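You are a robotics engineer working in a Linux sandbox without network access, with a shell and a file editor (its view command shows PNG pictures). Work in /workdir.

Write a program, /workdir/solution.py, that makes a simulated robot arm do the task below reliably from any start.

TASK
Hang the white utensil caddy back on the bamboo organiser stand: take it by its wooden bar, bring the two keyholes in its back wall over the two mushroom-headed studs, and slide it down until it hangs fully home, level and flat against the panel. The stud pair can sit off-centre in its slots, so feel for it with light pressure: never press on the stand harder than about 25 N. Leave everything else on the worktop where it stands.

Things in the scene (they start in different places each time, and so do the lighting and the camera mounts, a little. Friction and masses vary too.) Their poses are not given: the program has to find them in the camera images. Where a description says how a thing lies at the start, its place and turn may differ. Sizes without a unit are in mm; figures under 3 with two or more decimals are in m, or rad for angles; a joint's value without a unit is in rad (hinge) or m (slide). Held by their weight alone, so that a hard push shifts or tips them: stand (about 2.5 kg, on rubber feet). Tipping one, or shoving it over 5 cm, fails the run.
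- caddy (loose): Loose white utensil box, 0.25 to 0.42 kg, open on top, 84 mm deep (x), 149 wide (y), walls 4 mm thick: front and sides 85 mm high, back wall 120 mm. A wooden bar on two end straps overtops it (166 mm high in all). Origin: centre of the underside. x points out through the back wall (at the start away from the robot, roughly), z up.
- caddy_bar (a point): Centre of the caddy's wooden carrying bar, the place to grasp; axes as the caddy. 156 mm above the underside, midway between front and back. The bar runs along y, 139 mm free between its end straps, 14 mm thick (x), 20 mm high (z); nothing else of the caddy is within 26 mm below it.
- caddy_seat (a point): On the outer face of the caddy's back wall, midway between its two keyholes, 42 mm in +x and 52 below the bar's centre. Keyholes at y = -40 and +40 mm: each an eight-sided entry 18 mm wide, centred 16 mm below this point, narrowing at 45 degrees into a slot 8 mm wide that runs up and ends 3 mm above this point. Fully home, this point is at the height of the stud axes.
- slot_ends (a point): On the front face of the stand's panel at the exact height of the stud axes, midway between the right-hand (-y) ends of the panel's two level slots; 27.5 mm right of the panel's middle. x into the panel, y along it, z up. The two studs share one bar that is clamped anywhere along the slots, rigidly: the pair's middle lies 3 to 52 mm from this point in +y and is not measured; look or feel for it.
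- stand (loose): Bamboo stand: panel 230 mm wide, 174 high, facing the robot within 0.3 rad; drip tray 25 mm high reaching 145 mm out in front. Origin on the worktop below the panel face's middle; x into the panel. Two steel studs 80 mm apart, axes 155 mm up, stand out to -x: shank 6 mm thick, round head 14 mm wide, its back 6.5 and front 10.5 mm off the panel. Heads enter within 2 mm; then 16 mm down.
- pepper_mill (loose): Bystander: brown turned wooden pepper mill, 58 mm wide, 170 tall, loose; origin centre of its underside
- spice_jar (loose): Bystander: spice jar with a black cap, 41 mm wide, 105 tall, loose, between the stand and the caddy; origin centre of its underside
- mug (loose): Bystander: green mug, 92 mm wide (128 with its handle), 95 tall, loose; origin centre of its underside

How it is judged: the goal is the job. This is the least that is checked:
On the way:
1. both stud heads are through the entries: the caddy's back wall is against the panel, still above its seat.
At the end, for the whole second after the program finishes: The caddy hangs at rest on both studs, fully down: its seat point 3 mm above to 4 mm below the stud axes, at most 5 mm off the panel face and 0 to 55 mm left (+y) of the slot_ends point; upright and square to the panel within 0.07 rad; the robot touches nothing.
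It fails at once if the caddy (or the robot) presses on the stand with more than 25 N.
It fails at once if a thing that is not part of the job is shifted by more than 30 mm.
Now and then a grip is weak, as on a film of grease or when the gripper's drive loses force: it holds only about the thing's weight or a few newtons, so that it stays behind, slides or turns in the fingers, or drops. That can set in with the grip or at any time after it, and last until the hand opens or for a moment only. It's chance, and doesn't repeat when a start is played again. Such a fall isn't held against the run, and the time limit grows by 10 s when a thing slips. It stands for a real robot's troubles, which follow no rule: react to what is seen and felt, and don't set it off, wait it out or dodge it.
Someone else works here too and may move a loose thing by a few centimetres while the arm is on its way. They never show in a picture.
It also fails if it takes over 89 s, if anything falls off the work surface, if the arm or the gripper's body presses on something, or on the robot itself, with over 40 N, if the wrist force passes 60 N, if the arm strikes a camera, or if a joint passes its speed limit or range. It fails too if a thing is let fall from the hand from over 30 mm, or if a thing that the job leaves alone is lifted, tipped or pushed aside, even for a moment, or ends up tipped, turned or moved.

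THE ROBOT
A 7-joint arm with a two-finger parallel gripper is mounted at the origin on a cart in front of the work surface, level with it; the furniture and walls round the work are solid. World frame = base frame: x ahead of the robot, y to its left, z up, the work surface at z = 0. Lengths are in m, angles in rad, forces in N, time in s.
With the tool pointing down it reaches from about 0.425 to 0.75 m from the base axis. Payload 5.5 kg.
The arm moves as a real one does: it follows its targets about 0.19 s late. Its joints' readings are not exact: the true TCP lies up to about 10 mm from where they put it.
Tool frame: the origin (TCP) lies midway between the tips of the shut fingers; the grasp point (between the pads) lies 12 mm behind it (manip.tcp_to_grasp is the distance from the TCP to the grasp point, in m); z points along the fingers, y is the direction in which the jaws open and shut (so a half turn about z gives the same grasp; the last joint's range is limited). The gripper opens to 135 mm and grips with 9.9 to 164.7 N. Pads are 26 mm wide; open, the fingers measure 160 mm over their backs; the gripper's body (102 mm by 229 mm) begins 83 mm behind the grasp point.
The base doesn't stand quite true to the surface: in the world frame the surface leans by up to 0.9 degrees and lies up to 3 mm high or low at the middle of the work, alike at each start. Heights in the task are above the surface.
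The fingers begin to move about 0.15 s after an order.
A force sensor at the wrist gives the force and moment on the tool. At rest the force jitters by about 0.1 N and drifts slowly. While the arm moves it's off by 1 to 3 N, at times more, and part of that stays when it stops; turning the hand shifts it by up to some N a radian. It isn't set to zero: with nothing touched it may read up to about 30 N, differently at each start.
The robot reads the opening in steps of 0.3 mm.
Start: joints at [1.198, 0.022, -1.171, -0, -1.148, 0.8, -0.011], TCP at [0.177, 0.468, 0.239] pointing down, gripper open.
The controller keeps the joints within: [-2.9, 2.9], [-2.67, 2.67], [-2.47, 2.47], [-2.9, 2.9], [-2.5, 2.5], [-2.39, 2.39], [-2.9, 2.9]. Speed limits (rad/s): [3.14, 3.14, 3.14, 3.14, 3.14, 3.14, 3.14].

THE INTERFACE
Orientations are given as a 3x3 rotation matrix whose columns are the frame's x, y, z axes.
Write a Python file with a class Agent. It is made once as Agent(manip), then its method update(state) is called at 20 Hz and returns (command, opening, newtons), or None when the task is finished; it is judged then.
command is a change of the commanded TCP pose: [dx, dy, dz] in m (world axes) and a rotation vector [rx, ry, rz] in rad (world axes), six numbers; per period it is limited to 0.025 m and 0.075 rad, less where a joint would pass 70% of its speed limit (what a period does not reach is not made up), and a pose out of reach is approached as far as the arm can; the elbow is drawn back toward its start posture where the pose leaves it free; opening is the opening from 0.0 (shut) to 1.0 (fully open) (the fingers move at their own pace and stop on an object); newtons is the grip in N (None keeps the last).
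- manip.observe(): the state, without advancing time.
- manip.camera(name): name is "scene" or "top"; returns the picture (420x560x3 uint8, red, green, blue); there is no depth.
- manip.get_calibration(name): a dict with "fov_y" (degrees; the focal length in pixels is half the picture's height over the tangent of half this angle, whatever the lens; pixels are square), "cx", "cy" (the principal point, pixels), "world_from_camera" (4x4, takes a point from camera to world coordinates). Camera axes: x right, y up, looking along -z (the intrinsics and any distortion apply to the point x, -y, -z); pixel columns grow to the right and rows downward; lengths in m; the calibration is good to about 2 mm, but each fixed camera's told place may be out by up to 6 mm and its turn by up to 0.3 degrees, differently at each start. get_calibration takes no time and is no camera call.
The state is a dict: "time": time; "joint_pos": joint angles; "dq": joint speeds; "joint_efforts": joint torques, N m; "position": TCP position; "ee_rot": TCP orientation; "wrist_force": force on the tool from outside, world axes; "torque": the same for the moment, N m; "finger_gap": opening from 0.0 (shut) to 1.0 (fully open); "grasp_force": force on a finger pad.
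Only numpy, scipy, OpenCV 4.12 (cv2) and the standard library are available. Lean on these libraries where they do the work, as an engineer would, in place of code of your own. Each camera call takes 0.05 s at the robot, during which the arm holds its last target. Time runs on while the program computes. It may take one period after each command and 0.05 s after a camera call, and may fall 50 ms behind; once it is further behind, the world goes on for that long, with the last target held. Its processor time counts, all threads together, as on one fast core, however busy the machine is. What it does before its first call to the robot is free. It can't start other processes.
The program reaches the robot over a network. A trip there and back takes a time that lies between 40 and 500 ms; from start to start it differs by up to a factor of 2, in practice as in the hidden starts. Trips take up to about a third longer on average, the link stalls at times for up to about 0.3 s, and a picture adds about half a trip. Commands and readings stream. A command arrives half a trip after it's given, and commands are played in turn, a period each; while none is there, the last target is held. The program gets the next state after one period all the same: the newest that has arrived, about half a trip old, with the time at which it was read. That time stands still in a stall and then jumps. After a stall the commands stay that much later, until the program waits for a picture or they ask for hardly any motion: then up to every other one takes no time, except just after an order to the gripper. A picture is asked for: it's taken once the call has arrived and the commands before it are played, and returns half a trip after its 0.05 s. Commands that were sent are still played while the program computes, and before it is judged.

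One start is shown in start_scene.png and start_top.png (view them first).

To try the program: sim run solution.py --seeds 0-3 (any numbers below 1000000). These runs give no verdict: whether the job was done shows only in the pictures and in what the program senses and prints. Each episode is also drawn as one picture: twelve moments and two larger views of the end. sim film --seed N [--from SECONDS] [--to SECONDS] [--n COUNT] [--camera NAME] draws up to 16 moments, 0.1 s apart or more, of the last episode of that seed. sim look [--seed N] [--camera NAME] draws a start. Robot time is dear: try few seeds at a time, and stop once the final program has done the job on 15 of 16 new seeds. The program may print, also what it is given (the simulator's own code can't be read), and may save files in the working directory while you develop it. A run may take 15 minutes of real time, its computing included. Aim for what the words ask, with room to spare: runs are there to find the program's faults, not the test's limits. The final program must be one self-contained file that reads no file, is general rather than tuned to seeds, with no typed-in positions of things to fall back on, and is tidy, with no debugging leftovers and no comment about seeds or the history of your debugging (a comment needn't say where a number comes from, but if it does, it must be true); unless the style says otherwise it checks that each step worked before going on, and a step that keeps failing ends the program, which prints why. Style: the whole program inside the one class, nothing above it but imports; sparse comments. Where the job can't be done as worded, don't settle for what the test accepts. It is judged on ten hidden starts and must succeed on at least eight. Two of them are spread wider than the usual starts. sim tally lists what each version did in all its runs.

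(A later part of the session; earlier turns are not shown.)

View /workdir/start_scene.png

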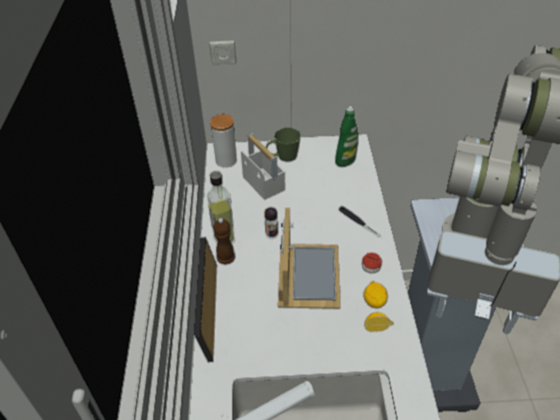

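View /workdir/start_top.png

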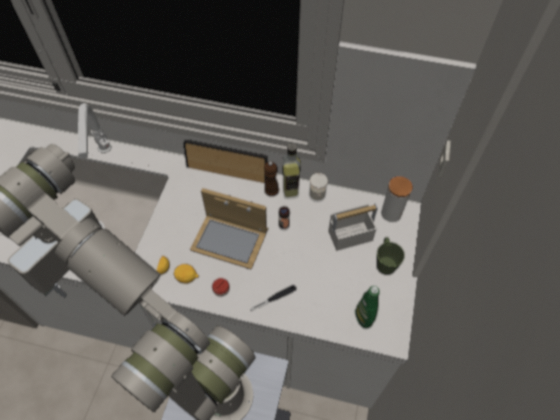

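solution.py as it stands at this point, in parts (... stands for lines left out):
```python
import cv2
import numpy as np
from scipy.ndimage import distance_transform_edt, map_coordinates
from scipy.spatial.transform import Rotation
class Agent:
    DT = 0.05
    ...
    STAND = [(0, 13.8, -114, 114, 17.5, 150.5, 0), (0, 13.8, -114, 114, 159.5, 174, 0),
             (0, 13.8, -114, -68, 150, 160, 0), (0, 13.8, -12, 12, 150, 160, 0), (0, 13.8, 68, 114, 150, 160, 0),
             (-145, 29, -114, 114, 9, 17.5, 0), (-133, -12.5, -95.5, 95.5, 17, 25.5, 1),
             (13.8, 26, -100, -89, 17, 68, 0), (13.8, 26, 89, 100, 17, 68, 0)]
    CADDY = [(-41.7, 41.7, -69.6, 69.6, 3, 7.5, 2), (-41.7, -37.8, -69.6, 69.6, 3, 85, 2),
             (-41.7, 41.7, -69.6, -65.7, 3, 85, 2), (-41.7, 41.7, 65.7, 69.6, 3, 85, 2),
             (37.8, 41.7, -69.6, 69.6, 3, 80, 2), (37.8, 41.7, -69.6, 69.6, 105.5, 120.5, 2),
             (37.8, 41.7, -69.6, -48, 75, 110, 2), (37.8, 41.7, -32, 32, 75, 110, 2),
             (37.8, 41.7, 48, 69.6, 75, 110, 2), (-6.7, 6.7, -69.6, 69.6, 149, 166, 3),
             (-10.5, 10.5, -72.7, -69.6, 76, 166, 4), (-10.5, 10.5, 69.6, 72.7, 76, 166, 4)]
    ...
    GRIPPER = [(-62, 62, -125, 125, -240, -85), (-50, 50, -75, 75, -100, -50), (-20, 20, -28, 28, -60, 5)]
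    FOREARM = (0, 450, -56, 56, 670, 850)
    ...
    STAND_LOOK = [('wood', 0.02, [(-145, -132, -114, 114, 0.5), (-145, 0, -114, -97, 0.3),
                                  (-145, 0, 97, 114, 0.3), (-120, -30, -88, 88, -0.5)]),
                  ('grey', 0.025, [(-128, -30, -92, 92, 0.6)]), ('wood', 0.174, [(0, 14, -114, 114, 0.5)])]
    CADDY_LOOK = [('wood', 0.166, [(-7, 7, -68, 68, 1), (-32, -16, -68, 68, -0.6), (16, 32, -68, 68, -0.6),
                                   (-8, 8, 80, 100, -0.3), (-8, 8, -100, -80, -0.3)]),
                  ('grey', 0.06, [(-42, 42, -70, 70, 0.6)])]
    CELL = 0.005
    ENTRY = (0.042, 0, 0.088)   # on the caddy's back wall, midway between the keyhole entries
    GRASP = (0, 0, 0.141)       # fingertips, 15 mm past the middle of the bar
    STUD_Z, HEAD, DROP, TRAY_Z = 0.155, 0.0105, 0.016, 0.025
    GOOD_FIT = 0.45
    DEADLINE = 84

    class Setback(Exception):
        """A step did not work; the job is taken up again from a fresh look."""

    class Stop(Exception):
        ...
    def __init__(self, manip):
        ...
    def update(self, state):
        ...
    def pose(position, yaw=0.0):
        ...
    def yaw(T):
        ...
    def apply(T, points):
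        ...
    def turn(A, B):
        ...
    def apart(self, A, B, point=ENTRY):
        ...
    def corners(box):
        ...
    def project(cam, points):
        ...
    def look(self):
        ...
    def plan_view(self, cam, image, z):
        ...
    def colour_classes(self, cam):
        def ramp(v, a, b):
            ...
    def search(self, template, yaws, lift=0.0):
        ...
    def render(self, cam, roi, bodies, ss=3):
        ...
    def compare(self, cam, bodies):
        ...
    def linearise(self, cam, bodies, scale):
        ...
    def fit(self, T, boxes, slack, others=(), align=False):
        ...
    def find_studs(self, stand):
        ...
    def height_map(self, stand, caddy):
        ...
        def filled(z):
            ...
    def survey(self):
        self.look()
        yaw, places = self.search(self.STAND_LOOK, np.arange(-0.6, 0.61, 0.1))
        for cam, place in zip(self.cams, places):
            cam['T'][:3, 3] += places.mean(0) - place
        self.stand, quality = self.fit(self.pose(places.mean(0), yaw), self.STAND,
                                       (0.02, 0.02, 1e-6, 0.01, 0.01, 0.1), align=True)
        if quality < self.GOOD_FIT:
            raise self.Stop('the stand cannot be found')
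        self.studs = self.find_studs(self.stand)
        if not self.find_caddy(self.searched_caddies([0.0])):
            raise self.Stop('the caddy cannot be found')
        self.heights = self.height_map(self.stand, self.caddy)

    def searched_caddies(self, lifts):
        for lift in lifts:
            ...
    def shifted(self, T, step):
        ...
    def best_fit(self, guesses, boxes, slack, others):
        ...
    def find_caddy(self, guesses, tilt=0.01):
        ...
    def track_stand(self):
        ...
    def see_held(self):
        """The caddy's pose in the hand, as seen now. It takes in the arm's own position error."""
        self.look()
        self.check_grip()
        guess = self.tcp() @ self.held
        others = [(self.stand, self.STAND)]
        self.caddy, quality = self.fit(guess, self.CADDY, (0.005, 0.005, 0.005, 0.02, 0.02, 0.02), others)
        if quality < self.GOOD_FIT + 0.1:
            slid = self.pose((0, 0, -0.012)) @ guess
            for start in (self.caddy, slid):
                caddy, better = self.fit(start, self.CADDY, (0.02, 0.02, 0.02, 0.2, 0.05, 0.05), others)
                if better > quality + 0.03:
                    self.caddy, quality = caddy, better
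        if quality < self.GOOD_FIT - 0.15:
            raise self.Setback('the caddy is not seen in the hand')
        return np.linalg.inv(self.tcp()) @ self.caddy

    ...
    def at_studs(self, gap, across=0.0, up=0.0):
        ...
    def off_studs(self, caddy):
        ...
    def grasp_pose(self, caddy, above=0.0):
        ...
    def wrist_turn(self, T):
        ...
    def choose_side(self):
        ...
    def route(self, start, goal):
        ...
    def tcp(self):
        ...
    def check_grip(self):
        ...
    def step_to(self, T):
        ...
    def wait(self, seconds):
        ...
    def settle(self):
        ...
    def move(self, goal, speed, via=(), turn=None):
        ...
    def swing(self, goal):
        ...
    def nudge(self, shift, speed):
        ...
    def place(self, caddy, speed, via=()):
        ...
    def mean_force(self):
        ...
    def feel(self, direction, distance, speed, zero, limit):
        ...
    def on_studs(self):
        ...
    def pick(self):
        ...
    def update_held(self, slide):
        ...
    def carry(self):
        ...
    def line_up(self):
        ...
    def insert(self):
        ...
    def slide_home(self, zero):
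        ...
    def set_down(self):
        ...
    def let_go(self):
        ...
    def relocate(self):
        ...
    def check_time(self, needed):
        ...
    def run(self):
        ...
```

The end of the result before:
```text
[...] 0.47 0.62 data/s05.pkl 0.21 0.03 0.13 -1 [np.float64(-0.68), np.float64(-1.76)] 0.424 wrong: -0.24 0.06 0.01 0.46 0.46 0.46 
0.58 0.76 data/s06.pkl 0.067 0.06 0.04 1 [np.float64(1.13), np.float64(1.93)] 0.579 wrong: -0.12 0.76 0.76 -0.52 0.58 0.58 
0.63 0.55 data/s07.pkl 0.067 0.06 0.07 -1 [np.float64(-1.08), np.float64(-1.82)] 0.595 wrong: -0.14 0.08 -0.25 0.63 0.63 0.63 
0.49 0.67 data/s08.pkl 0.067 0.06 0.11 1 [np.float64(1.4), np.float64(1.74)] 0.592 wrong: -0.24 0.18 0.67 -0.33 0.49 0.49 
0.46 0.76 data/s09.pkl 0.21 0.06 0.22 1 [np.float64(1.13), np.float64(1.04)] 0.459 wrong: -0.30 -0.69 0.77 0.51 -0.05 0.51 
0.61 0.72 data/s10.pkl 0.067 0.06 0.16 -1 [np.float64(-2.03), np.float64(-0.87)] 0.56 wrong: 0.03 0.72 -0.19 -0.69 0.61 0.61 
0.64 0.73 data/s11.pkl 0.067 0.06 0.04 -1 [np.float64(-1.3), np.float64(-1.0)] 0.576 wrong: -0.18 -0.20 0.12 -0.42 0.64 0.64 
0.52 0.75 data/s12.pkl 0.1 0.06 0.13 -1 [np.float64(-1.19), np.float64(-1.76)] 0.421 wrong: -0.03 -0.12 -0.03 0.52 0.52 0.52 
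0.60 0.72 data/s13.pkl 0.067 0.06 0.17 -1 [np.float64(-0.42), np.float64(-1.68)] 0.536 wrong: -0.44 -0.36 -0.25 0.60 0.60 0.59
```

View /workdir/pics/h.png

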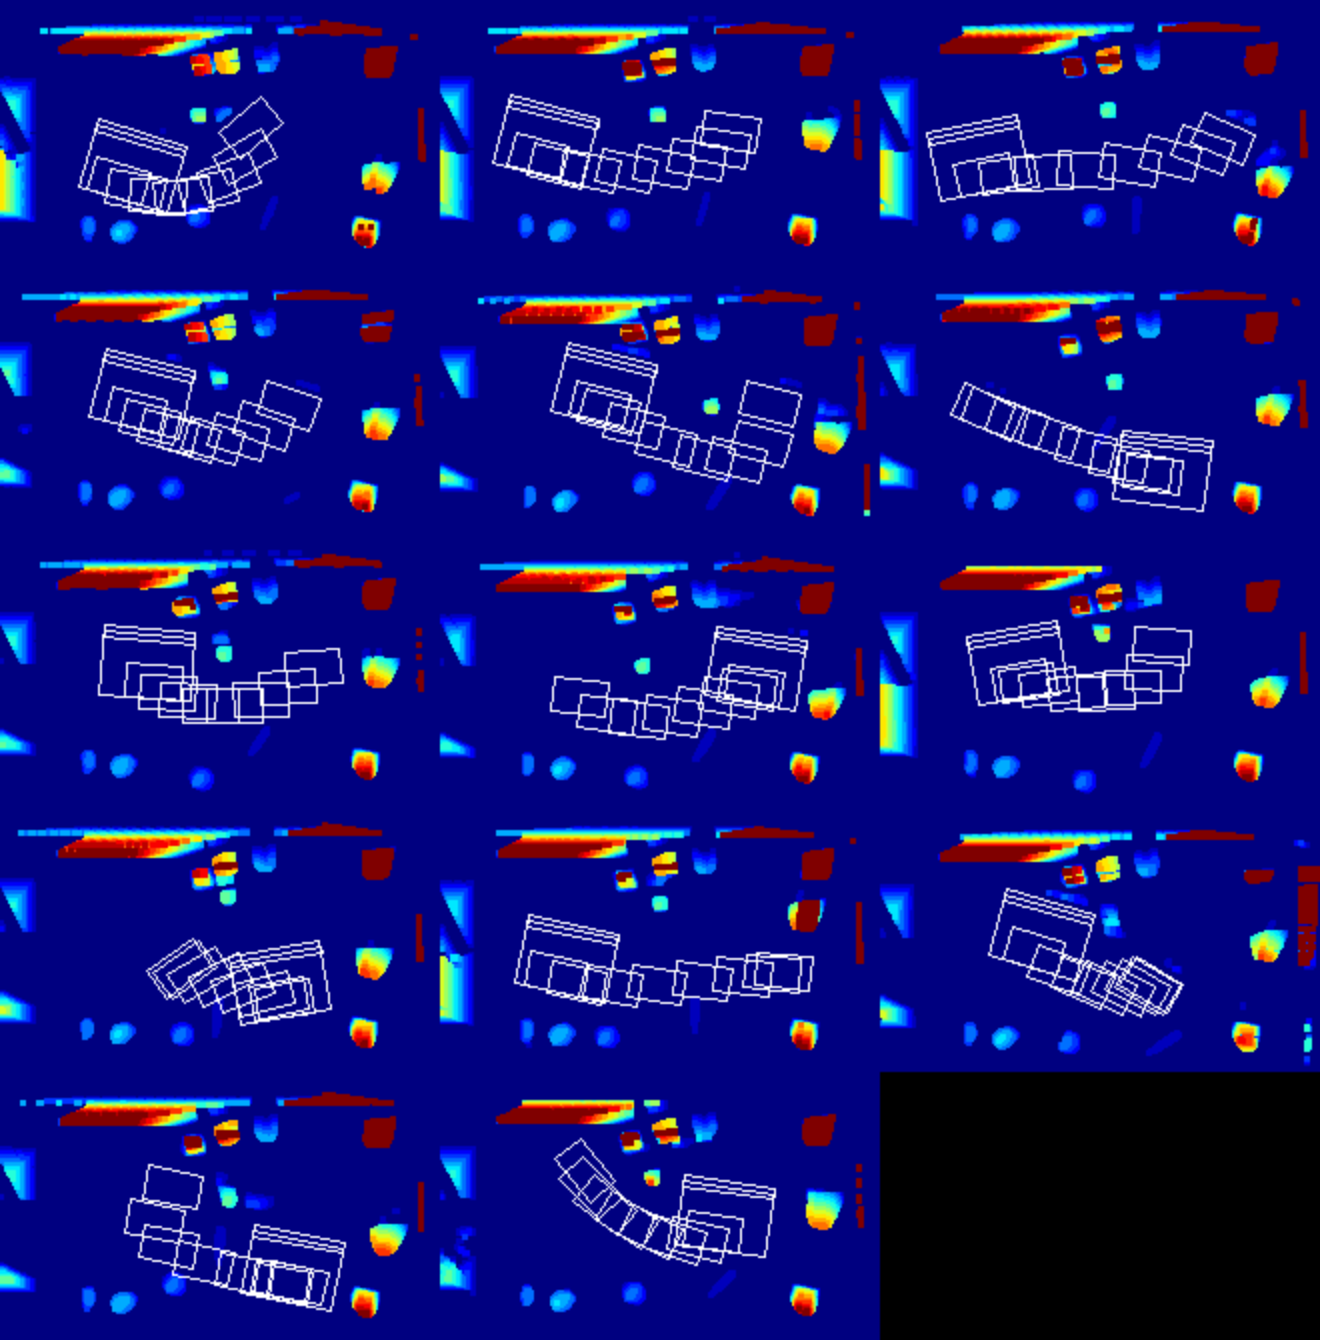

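```bash
cd /workdir; python3 - <<'E'
s=open('solution.py').read()
s=s.replace("GOOD_FIT = 0.45","GOOD_FIT = 0.32").replace("quality < self.GOOD_FIT - 0.15","quality < self.GOOD_FIT - 0.05")
s=s.replace("""        self.studs = self.find_studs(self.stand)
        if not self.find_caddy(self.searched_caddies([0.0])):
            raise self.Stop('the caddy cannot be found')
""","""        if not self.find_caddy(self.searched_caddies([0.0])):
            raise self.Stop('the caddy cannot be found')
        self.stand, _ = self.fit(self.stand, self.STAND, (0.02, 0.02, 1e-6, 0.005, 0.005, 0.1),
                                 [(self.caddy, self.CADDY)], align=True)
        self.studs = self.find_studs(self.stand)
""")
open('solution.py','w').write(s)
E
cat solution.py dbg.txt > ex.py; sim run ex.py --seeds 1-4
```

```text
seed 1: ran (32.77 s, 2.48 s of it while the program computed)
  peaks (forces smoothed over 0.04 s; joint_speed as a share of its limit): {'wrist_N': 7.87, 'joint_speed': 0.26}
  printed:
    0.3 625_268 stand [625.5 268.6] -0.26 caddy [ 589.6 -175.8   -6. ] -0.15 studs 9.7 S0.60 C0.73 S0.60
    9.3 level 0.067
    11.0 carry held [0.8 1.6 1.1] drot [ 3.9  0.9 -4.4] off [-118.4 -442.9  -10.2] [-14.2  -8.5 112.9] C0.74 C0.74 S0.60 C0.78
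    15.5 carry held [ 0.5 -1.9 -2.6] drot [5.8 6.7 5.8] off [56.   0.1  3.7] [-6.8 -4.2 -5.9] C0.63
    17.7 line_up held [ 0.7 -1.5 -2.7] drot [-0.4 -1.1 -1.7] off [22.4  0.5  0.7] [ 2.5 -0.4  1.7] S0.63 C0.63
    23.0   feel [ 1. -0. -0.] True off [-0.3 -1.1 -0.1] F [-2.8  0.7  0.7]
    23.5 insert held [ 0.7 -0.9 -2.2] drot [-4.5 -0.2  0.6] off [ 0.1 -1.3 -0.9] [ 1.1  6.1 -0. ] S0.64 C0.64
    27.1   feel [-0.  0. -1.] False off [ -1.   -1.2 -11.3] F [-6.9  0.8  1.7]
    29.2   feel [-0.  0. -1.] True off [ -1.4  -0.9 -15.3] F [-7.2  0.4  3.9]
    29.4 slid 15.1 F [-7.3  0.1  2.2]
    31.3 reloc off [  2.   -1.1 -15.6] [ -7.1 -24.7  -1.5] C0.66
    The caddy hangs home.
seed 2: ran (35.93 s, 2.77 s of it while the program computed)
  peaks (forces smoothed over 0.04 s; joint_speed as a share of its limit): {'wrist_N': 10.12, 'joint_speed': 0.24}; upsets: ['caddy was moved 19 mm at 6.1 s']
  printed:
    0.3 660_180 stand [660.2 180.4] -0.24 caddy [ 574.5 -171.5   -6.1] -0.33 studs 8.0 S0.60 C0.72 S0.61
    11.4 level 0.067
    13.1 carry held [-0.2 -1.3  0.8] drot [-6.7  3.3 -4.5] off [ -61.8 -376.6  -13.5] [ -9.8   4.7 -76.4] C0.75 C0.74 C0.74 S0.61 C0.78
    17.4 carry held [-1.1 -4.1 -4.1] drot [8.4 1.4 7.1] off [56.6  0.8  5.3] [-2.3 -8.2 -7.5] C0.64
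    19.7 line_up held [-0.8 -4.2 -4. ] drot [-5.4 -3.4 -1.3] off [22.   0.3  0.3] [5.8 3.8 1.3] S0.62 C0.61
    25.3   feel [ 1. -0. -0.] True off [-0.7 -1.3 -0.1] F [-2.7 -0.   0.6]
    25.9 insert held [-0.8 -3.7 -3.7] drot [-4.2 -0.7 -3.4] off [-0.1 -1.2 -0.8] [1.1 5.8 3.4] S0.62 C0.65
    29.2   feel [-0.  0. -1.] False off [ -1.2  -1.4 -10.5] F [-6.6 -0.7  2.2]
    32.0   feel [-0.  0. -1.] True off [ -1.3  -1.4 -15.4] F [-7.4 -0.3  4.1]
    32.2 slid 15.5 F [-7.8 -0.6  6. ]
    34.3 reloc off [  2.   -1.6 -15.8] [ -0.7 -25.8  -0.4] C0.62
    The caddy hangs home.
seed 3: ran (39.3 s, 4.22 s of it while the program computed)
  peaks (forces smoothed over 0.04 s; joint_speed as a share of its limit): {'wrist_N': 9.2, 'joint_speed': 0.22}; upsets: ['caddy was moved 25 mm at 6.0 s']
  printed:
    0.4 580_312 stand [580.2 312.8] 0.2 caddy [ 573.6 -307.9   -3.5] -0.41 studs -3.6 S0.56 C0.74 S0.56
    13.3 level 0.067
    15.2 carry held [ 0.4 -2.8  0.3] drot [-11.9  -0.1  -0.1] off [  99.8 -605.8  -16.4] [   0.1    7.6 -608.5] C0.75 C0.75 C0.78 S0.55 C0.78
    20.3 carry held [ 1.2 -2.1  0.1] drot [ 3.7  4.6 -0.6] off [60.4 -0.6  0.4] [-2.4 -4.2  0.5] C0.64
    22.9 line_up held [ 1.9 -1.9  1.8] drot [-7.7  1.2  3.2] off [22.4 -0.5 -1.5] [-1.4  7.5 -3.2] S0.59 C0.62
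    28.4   feel [ 1.  0. -0.] True off [ 0.4 -1.2 -0.1] F [-2.4  0.1  0.3]
    29.1 insert held [ 2.1 -1.5  2. ] drot [-5.3 -1.   2.8] off [ 0.7 -1.6 -0.7] [-0.7  8.2 -2.9] S0.60 C0.64
    32.4   feel [-0.  0. -1.] False off [ -0.1  -1.3 -10.8] F [-6.5  0.5  1.6]
    35.4   feel [-0.  0. -1.] True off [ -0.2  -1.3 -16.1] F [-7.4 -0.1  3.7]
    35.6 slid 16.0 F [-7.7 -0.4  5.1]
    37.8 reloc off [  2.5  -1.3 -16. ] [  9.2 -16.9  -0.8] C0.66
    The caddy hangs home.
seed 4: ran (33.0 s, 1.99 s of it while the program computed)
  peaks (forces smoothed over 0.04 s; joint_speed as a share of its limit): {'wrist_N': 8.04, 'joint_speed': 0.24}
  printed:
    0.3 675_124 stand [676.  124.5] -0.25 caddy [ 580.2 -276.4   -2. ] -0.25 studs 1.9 S0.54 C0.48 S0.54
    9.3 level 0.067
    10.9 carry held [ 2.2  6.2 -0.6] drot [ 7.2 -2.  13.9] off [ -41.4 -415.7  -13.5] [ -4.8 -20.4 -22.3] C0.51 C0.50 S0.56 C0.57
    15.6 carry held [ 1.9  2.6 -0.8] drot [ 16.2  15.3 -23.4] off [55.5  1.  -0. ] [-16.6 -12.9  23.7] C0.69
    17.7 line_up held [2.4 2.  0.2] drot [-3.8 -3.1 -4.1] off [21.6  0.5 -0.5] [5.8 2.3 4.1] S0.56 C0.66
    22.8   feel [ 1. -0. -0.] True off [ 0.6 -1.2 -0.1] F [-2.8  0.5  0.7]
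    23.3 insert held [2.6 2.1 0.9] drot [-2.   2.3  0.1] off [ 0.7 -1.4 -1.1] [-1.   5.3 -0.2] S0.56 C0.67
    26.7   feel [-0.  0. -1.] False off [ -0.4  -0.6 -10.5] F [-6.8 -0.1  1.6]
    29.5   feel [-0.  0. -1.] True off [ -0.   -0.8 -15.7] F [-7.2 -0.6  3.6]
    29.6 slid 15.6 F [-7.5 -0.7  4.6]
    31.6 reloc off [  2.7  -0.8 -15.9] [ -3.7 -24.8   0.4] C0.65
    The caddy hangs home.
seed 1 drawn, picture: /workdir/pics/film_20_1.png
seed 2 drawn, picture: /workdir/pics/film_20_2.png
seed 3 drawn, picture: /workdir/pics/film_20_3.png
seed 4 drawn, picture: /workdir/pics/film_20_4.png
4 run
```

View /workdir/pics/film_20_3.png

```bash
cd /workdir; cat > t7.py <<'E'
import pickle,numpy as np,sys
from scipy.spatial.transform import Rotation
np.set_printoptions(precision=2,suppress=True,linewidth=200)
d=pickle.load(open('data/r%s.pkl'%sys.argv[1],'rb'));t0,t1=map(float,sys.argv[2:4]);k=int(sys.argv[4])
L=[l for l in d['log'] if t0<l['time']<t1]; z=L[0]
for l in L[::k]:
    R=l['stand'][:3,:3]
    print(l['tag'],'%.2f'%l['time'],(l['target'][:3,3]-z['target'][:3,3])@R*1e3,(l['position']-z['target'][:3,3])@R*1e3,Rotation.from_matrix(l['ee_rot']@l['target'][:3,:3].T).as_rotvec()@R*1e3,(l['wrist_force']-z['wrist_force'])@R,(l['torque']-z['torque'])@R,round(l['finger_gap']*135,1),round(l['grasp_force'],1))
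E
python3 t7.py 660_180 20.5 33 4
```

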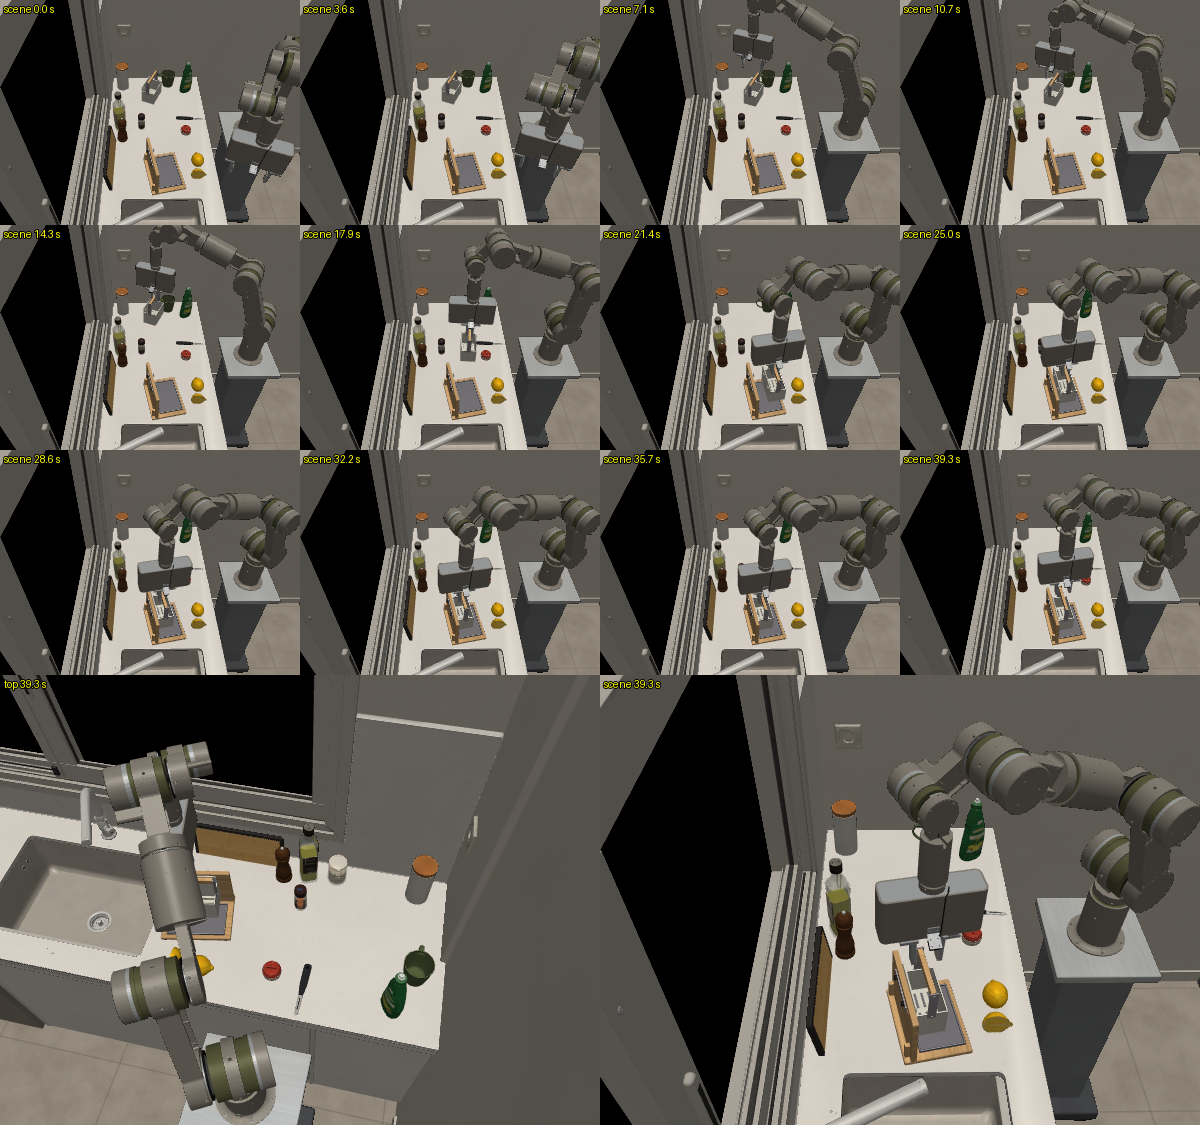

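```text
insert 20.51 [0. 0. 0.] [-2.5   2.31  0.36] [5.78 3.31 1.83] [0. 0. 0.] [0. 0. 0.] 13.1 60.0
insert 20.72 [0. 0. 0.] [-0.87  1.59  0.46] [3.8  1.66 0.85] [ 0.2  -0.02  0.03] [-0.02  0.01 -0.  ] 13.1 60.0
insert 20.93 [0. 0. 0.] [-0.18  0.73  0.54] [2.12 0.45 0.19] [-0.13  0.04  0.29] [0.01 0.03 0.  ] 13.1 60.0
insert 21.12 [ 0.13 -0.84 -0.51] [0.05 0.48 0.57] [ 1.64  0.03 -0.02] [-0.13  0.02  0.25] [ 0.    0.03 -0.01] 13.1 60.0
insert 21.32 [ 0.15 -0.93 -0.56] [0.14 0.41 0.6 ] [ 1.5  -0.15  0.04] [-0.12  0.1   0.24] [ 0.    0.03 -0.01] 13.1 60.0
insert 21.52 [ 0.75 -0.93 -0.56] [ 0.54 -0.22  0.6 ] [ 1.48 -0.17 -0.16] [-0.02 -0.09  0.16] [ 0.    0.03 -0.  ] 13.1 60.0
insert 21.72 [ 1.55 -0.93 -0.56] [ 0.65 -0.4   0.61] [ 1.5  -0.17  0.37] [-0.02 -0.17  0.51] [ 0.01  0.03 -0.  ] 13.1 60.0
insert 21.92 [ 2.35 -0.93 -0.56] [ 1.41 -0.32  0.77] [ 2.21 -1.37 -0.12] [ 0.44 -0.32  0.39] [ 0.01  0.03 -0.  ] 13.1 60.0
insert 22.12 [ 3.15 -0.93 -0.56] [ 2.12 -0.37  0.32] [ 2.4  -1.7   0.19] [ 0.16 -0.03  0.55] [0.01 0.05 0.  ] 13.1 60.0
insert 22.32 [ 3.95 -0.93 -0.56] [ 1.69 -1.13 -1.59] [-0.02  2.34 -0.11] [-0.09 -0.28  0.6 ] [-0.01  0.06 -0.  ] 13.1 60.0
insert 22.52 [ 4.75 -0.93 -0.56] [ 3.07 -0.77 -0.78] [ 0.79  1.   -0.18] [-0.01 -0.37  0.13] [0.02 0.02 0.01] 13.1 60.0
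insert 22.71 [ 5.55 -0.93 -0.56] [ 4.06 -0.62 -0.27] [1.18 0.32 0.23] [-0.15 -0.26  0.37] [0.02 0.03 0.01] 13.1 60.0
insert 22.93 [ 6.35 -0.93 -0.56] [ 5.02 -0.56 -0.09] [ 1.33  0.06 -0.1 ] [-0.04 -0.15  0.2 ] [0.01 0.04 0.  ] 13.1 60.0
insert 23.12 [ 7.15 -0.93 -0.56] [ 5.82 -0.55 -0.05] [ 1.35 -0.   -0.13] [-0.22 -0.29  0.54] [0.01 0.03 0.  ] 13.1 60.0
insert 23.32 [ 7.95 -0.93 -0.56] [ 6.66 -0.55 -0.03] [ 1.37 -0.03  0.19] [-0.21 -0.06  0.37] [ 0.01  0.03 -0.  ] 13.1 60.0
insert 23.51 [ 8.75 -0.93 -0.56] [ 7.39 -0.54 -0.02] [ 1.38 -0.04 -0.39] [-0.32 -0.27  0.6 ] [0.01 0.04 0.01] 13.1 60.0
insert 23.72 [ 9.55 -0.93 -0.56] [ 8.23 -0.55 -0.02] [ 1.37 -0.05 -0.1 ] [-0.3  -0.21  0.5 ] [0.01 0.03 0.  ] 13.1 60.0
insert 23.93 [10.35 -0.93 -0.56] [ 9.05 -0.54 -0.03] [ 1.37 -0.03  0.21] [-0.23 -0.24  0.52] [ 0.    0.04 -0.  ] 13.1 60.0
insert 24.12 [11.15 -0.93 -0.56] [ 9.87 -0.55 -0.03] [ 1.37 -0.04 -0.37] [0.23 0.13 0.7 ] [ 0.01  0.04 -0.01] 13.1 60.0
insert 24.32 [11.95 -0.93 -0.56] [10.63 -0.56 -0.02] [ 1.36 -0.05 -0.09] [ 0.07 -0.22  0.33] [0.01 0.03 0.01] 13.1 60.0
insert 24.52 [12.75 -0.93 -0.56] [11.72 -1.11  0.  ] [ 0.34 -0.66 -0.13] [-0.04 -0.1   0.4 ] [ 0.01  0.04 -0.  ] 13.1 60.0
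insert 24.73 [13.55 -0.93 -0.56] [12.52 -1.1  -0.01] [ 0.34 -0.66 -0.75] [ 0.05 -0.27  0.38] [0.01 0.04 0.  ] 13.1 60.0
insert 24.93 [14.35 -0.93 -0.56] [13.31 -1.09 -0.01] [ 0.34 -0.65 -0.4 ] [ 0.12 -0.2   0.44] [0.01 0.03 0.  ] 13.1 60.0
insert 25.06 [14.95 -0.93 -0.56] [13.85 -1.1  -0.  ] [ 0.34 -0.66 -0.77] [-0.05 -0.23  0.19] [ 0.01  0.06 -0.  ] 13.1 60.0
insert 25.32 [15.35 -0.93 -0.56] [14.2  -1.27 -0.11] [-0.3   0.49 -0.46] [-2.77  0.19  0.69] [ 0.07  0.79 -0.05] 13.1 60.0
slide 26.01 [15.35 -0.93 -0.56] [14.49 -1.38 -0.2 ] [-0.98  1.74 -0.07] [-6.6   0.45  1.76] [ 0.17  1.78 -0.08] 13.1 60.0
slide 26.21 [15.07 -0.93 -0.56] [14.49 -1.4  -0.2 ] [-1.    1.74 -0.08] [-6.41  0.33  2.  ] [ 0.17  1.78 -0.09] 13.1 60.0
slide 26.42 [13.92 -0.93 -0.56] [14.5  -1.39 -0.2 ] [-1.    1.75 -0.08] [-6.56  0.44  1.88] [ 0.15  1.78 -0.09] 13.1 60.0
slide 26.62 [13.85 -0.93 -0.56] [14.5 -1.4 -0.2] [-1.01  1.75 -0.08] [-6.54  0.22  1.75] [ 0.15  1.78 -0.08] 13.1 60.0
slide 26.81 [13.85 -0.93 -1.56] [14.49 -1.39 -0.19] [-1.    1.75 -0.09] [-6.71  0.17  1.9 ] [ 0.16  1.78 -0.08] 13.1 60.0
slide 27.02 [13.85 -0.93 -2.56] [14.5  -1.39 -0.19] [-0.99  1.73 -0.08] [-6.6   0.09  1.65] [ 0.15  1.78 -0.09] 13.1 60.0
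slide 27.21 [13.85 -0.93 -3.56] [14.5  -1.39 -0.2 ] [-1.    1.74 -0.08] [-6.54  0.18  1.8 ] [ 0.15  1.78 -0.08] 13.1 60.0
slide 27.41 [13.85 -0.93 -4.56] [14.47 -1.42 -0.27] [-1.06  1.83 -0.08] [-6.06  0.26  2.4 ] [ 0.19  1.6  -0.08] 13.1 60.0
slide 27.62 [13.85 -0.93 -5.56] [14.19 -1.65 -3.53] [-1.95  3.29 -0.18] [-2.2  -0.35  0.59] [ 0.    0.55 -0.05] 13.1 60.0
slide 27.81 [13.85 -0.93 -6.56] [14.25 -1.63 -6.05] [-1.76  3.03 -0.25] [-2.59 -0.46  0.24] [-0.08  0.78 -0.06] 13.1 60.0
slide 28.01 [13.85 -0.93 -7.56] [14.36 -1.55 -5.93] [-0.49  0.9  -0.26] [-4.39 -0.78 -0.07] [-0.23  1.27 -0.07] 13.1 60.0
slide 28.21 [13.85 -0.93 -8.56] [14.39 -1.51 -6.2 ] [ 0.07 -0.   -0.25] [-6.32 -0.31  2.21] [-0.08  1.71 -0.07] 13.1 60.0
slide 28.36 [13.85 -0.93 -9.31] [14.42 -1.5  -6.88] [ 0.14 -0.1  -0.27] [-6.76 -0.08  2.26] [-0.01  1.79 -0.07] 13.1 60.0
slide 28.60 [ 13.85  -0.93 -10.31] [14.48 -1.46 -8.03] [ 0.24 -0.22 -0.29] [-6.64 -0.06  2.22] [ 0.01  1.81 -0.07] 13.1 60.0
slide 28.82 [ 13.85  -0.93 -11.31] [14.56 -1.42 -8.85] [ 0.33 -0.38 -0.3 ] [-6.37 -0.03  2.43] [ 0.    1.81 -0.08] 13.1 60.0
slide 29.01 [ 13.85  -0.93 -11.56] [14.61 -1.4  -9.76] [ 0.38 -0.46 -0.32] [-6.57 -0.06  2.3 ] [-0.02  1.8  -0.08] 13.1 60.0
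slide 29.21 [ 13.85  -0.93 -11.66] [ 14.68  -1.37 -10.58] [ 0.45 -0.57 -0.36] [-6.69 -0.47  2.33] [-0.02  1.8  -0.07] 13.1 60.0
slide 29.42 [ 13.85  -0.93 -12.06] [ 14.72  -1.34 -10.77] [ 0.51 -0.65 -0.35] [-6.88 -0.57  2.28] [-0.05  1.8  -0.07] 13.1 60.0
slide 29.61 [ 13.85  -0.93 -12.46] [ 14.76  -1.32 -10.99] [ 0.55 -0.73 -0.35] [-6.92 -0.48  2.33] [-0.05  1.81 -0.06] 13.1 60.0
slide 29.81 [ 13.85  -0.93 -12.86] [ 14.82  -1.29 -11.34] [ 0.62 -0.85 -0.37] [-6.97 -0.42  2.38] [-0.04  1.81 -0.06] 13.1 60.0
slide 30.01 [ 13.85  -0.93 -13.26] [ 14.87  -1.26 -11.73] [ 0.69 -0.95 -0.38] [-7.17 -0.36  2.35] [-0.03  1.83 -0.06] 13.1 60.0
slide 30.22 [ 13.85  -0.93 -13.66] [ 14.93  -1.24 -12.12] [ 0.75 -1.05 -0.4 ] [-7.17 -0.22  2.3 ] [-0.03  1.84 -0.07] 13.1 60.0
slide 30.41 [ 13.85  -0.93 -14.06] [ 14.95  -1.22 -12.49] [ 0.79 -1.1  -0.39] [-7.23 -0.2   2.46] [-0.03  1.85 -0.06] 13.1 60.0
slide 30.61 [ 13.85  -0.93 -14.46] [ 14.99  -1.2  -12.89] [ 0.83 -1.17 -0.41] [-7.19 -0.2   2.25] [-0.03  1.88 -0.06] 13.1 60.0
slide 30.63 [ 13.85  -0.93 -14.56] [ 15.    -1.19 -12.94] [ 0.84 -1.18 -0.4 ] [-7.48 -0.37  2.28] [-0.02  1.87 -0.06] 13.1 60.0
slide 31.01 [ 13.85  -0.93 -14.86] [ 14.8   -1.31 -13.55] [ 0.63 -0.81 -0.42] [-6.96  0.09  2.31] [ 0.06  1.82 -0.06] 13.1 60.0
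slide 31.21 [ 13.85  -0.93 -15.26] [ 14.78  -1.33 -13.79] [ 0.6  -0.76 -0.43] [-6.95 -0.21  2.28] [ 0.04  1.81 -0.06] 13.1 60.0
slide 31.42 [ 13.85  -0.93 -15.66] [ 14.76  -1.35 -14.22] [ 0.54 -0.67 -0.44] [-6.96  0.02  2.25] [ 0.02  1.82 -0.07] 13.1 60.0
slide 31.62 [ 13.85  -0.93 -16.06] [ 14.75  -1.35 -14.67] [ 0.5  -0.57 -0.44] [-6.95  0.07  2.15] [ 0.01  1.82 -0.07] 13.1 60.0
slide 31.80 [ 13.85  -0.93 -16.46] [ 14.75  -1.37 -15.09] [ 0.45 -0.51 -0.47] [-6.79  0.09  2.16] [ 0.01  1.82 -0.07] 13.1 60.0
slide 32.01 [ 13.85  -0.93 -16.76] [ 14.75  -1.38 -15.45] [ 0.43 -0.46 -0.48] [-7.49 -0.11  4.2 ] [-0.04  1.87 -0.07] 13.1 60.0
let_go 32.21 [ 13.85  -0.93 -16.76] [ 14.69  -1.4  -15.73] [ 0.36 -0.33 -0.47] [-8.22 -0.61  6.9 ] [-0.09  2.02 -0.08] 13.1 60.0
let_go 32.41 [ 13.85  -0.93 -16.76] [ 14.68  -1.4  -15.79] [ 0.36 -0.33 -0.48] [-8.65 -0.73  8.38] [-0.1   2.11 -0.07] 13.1 60.0
let_go 32.62 [ 13.85  -0.93 -16.76] [ 16.46  -0.43 -15.77] [ 2.75 -4.53 -0.49] [-0.1  -0.03  3.32] [0.01 0.02 0.  ] 40.0 0.0
let_go 32.82 [13.75 -0.77  0.74] [ 15.73  -0.86 -15.77] [ 2.12 -3.47 -0.51] [-0.25 -0.23  2.99] [-0.02  0.05  0.  ] 48.5 0.0
```

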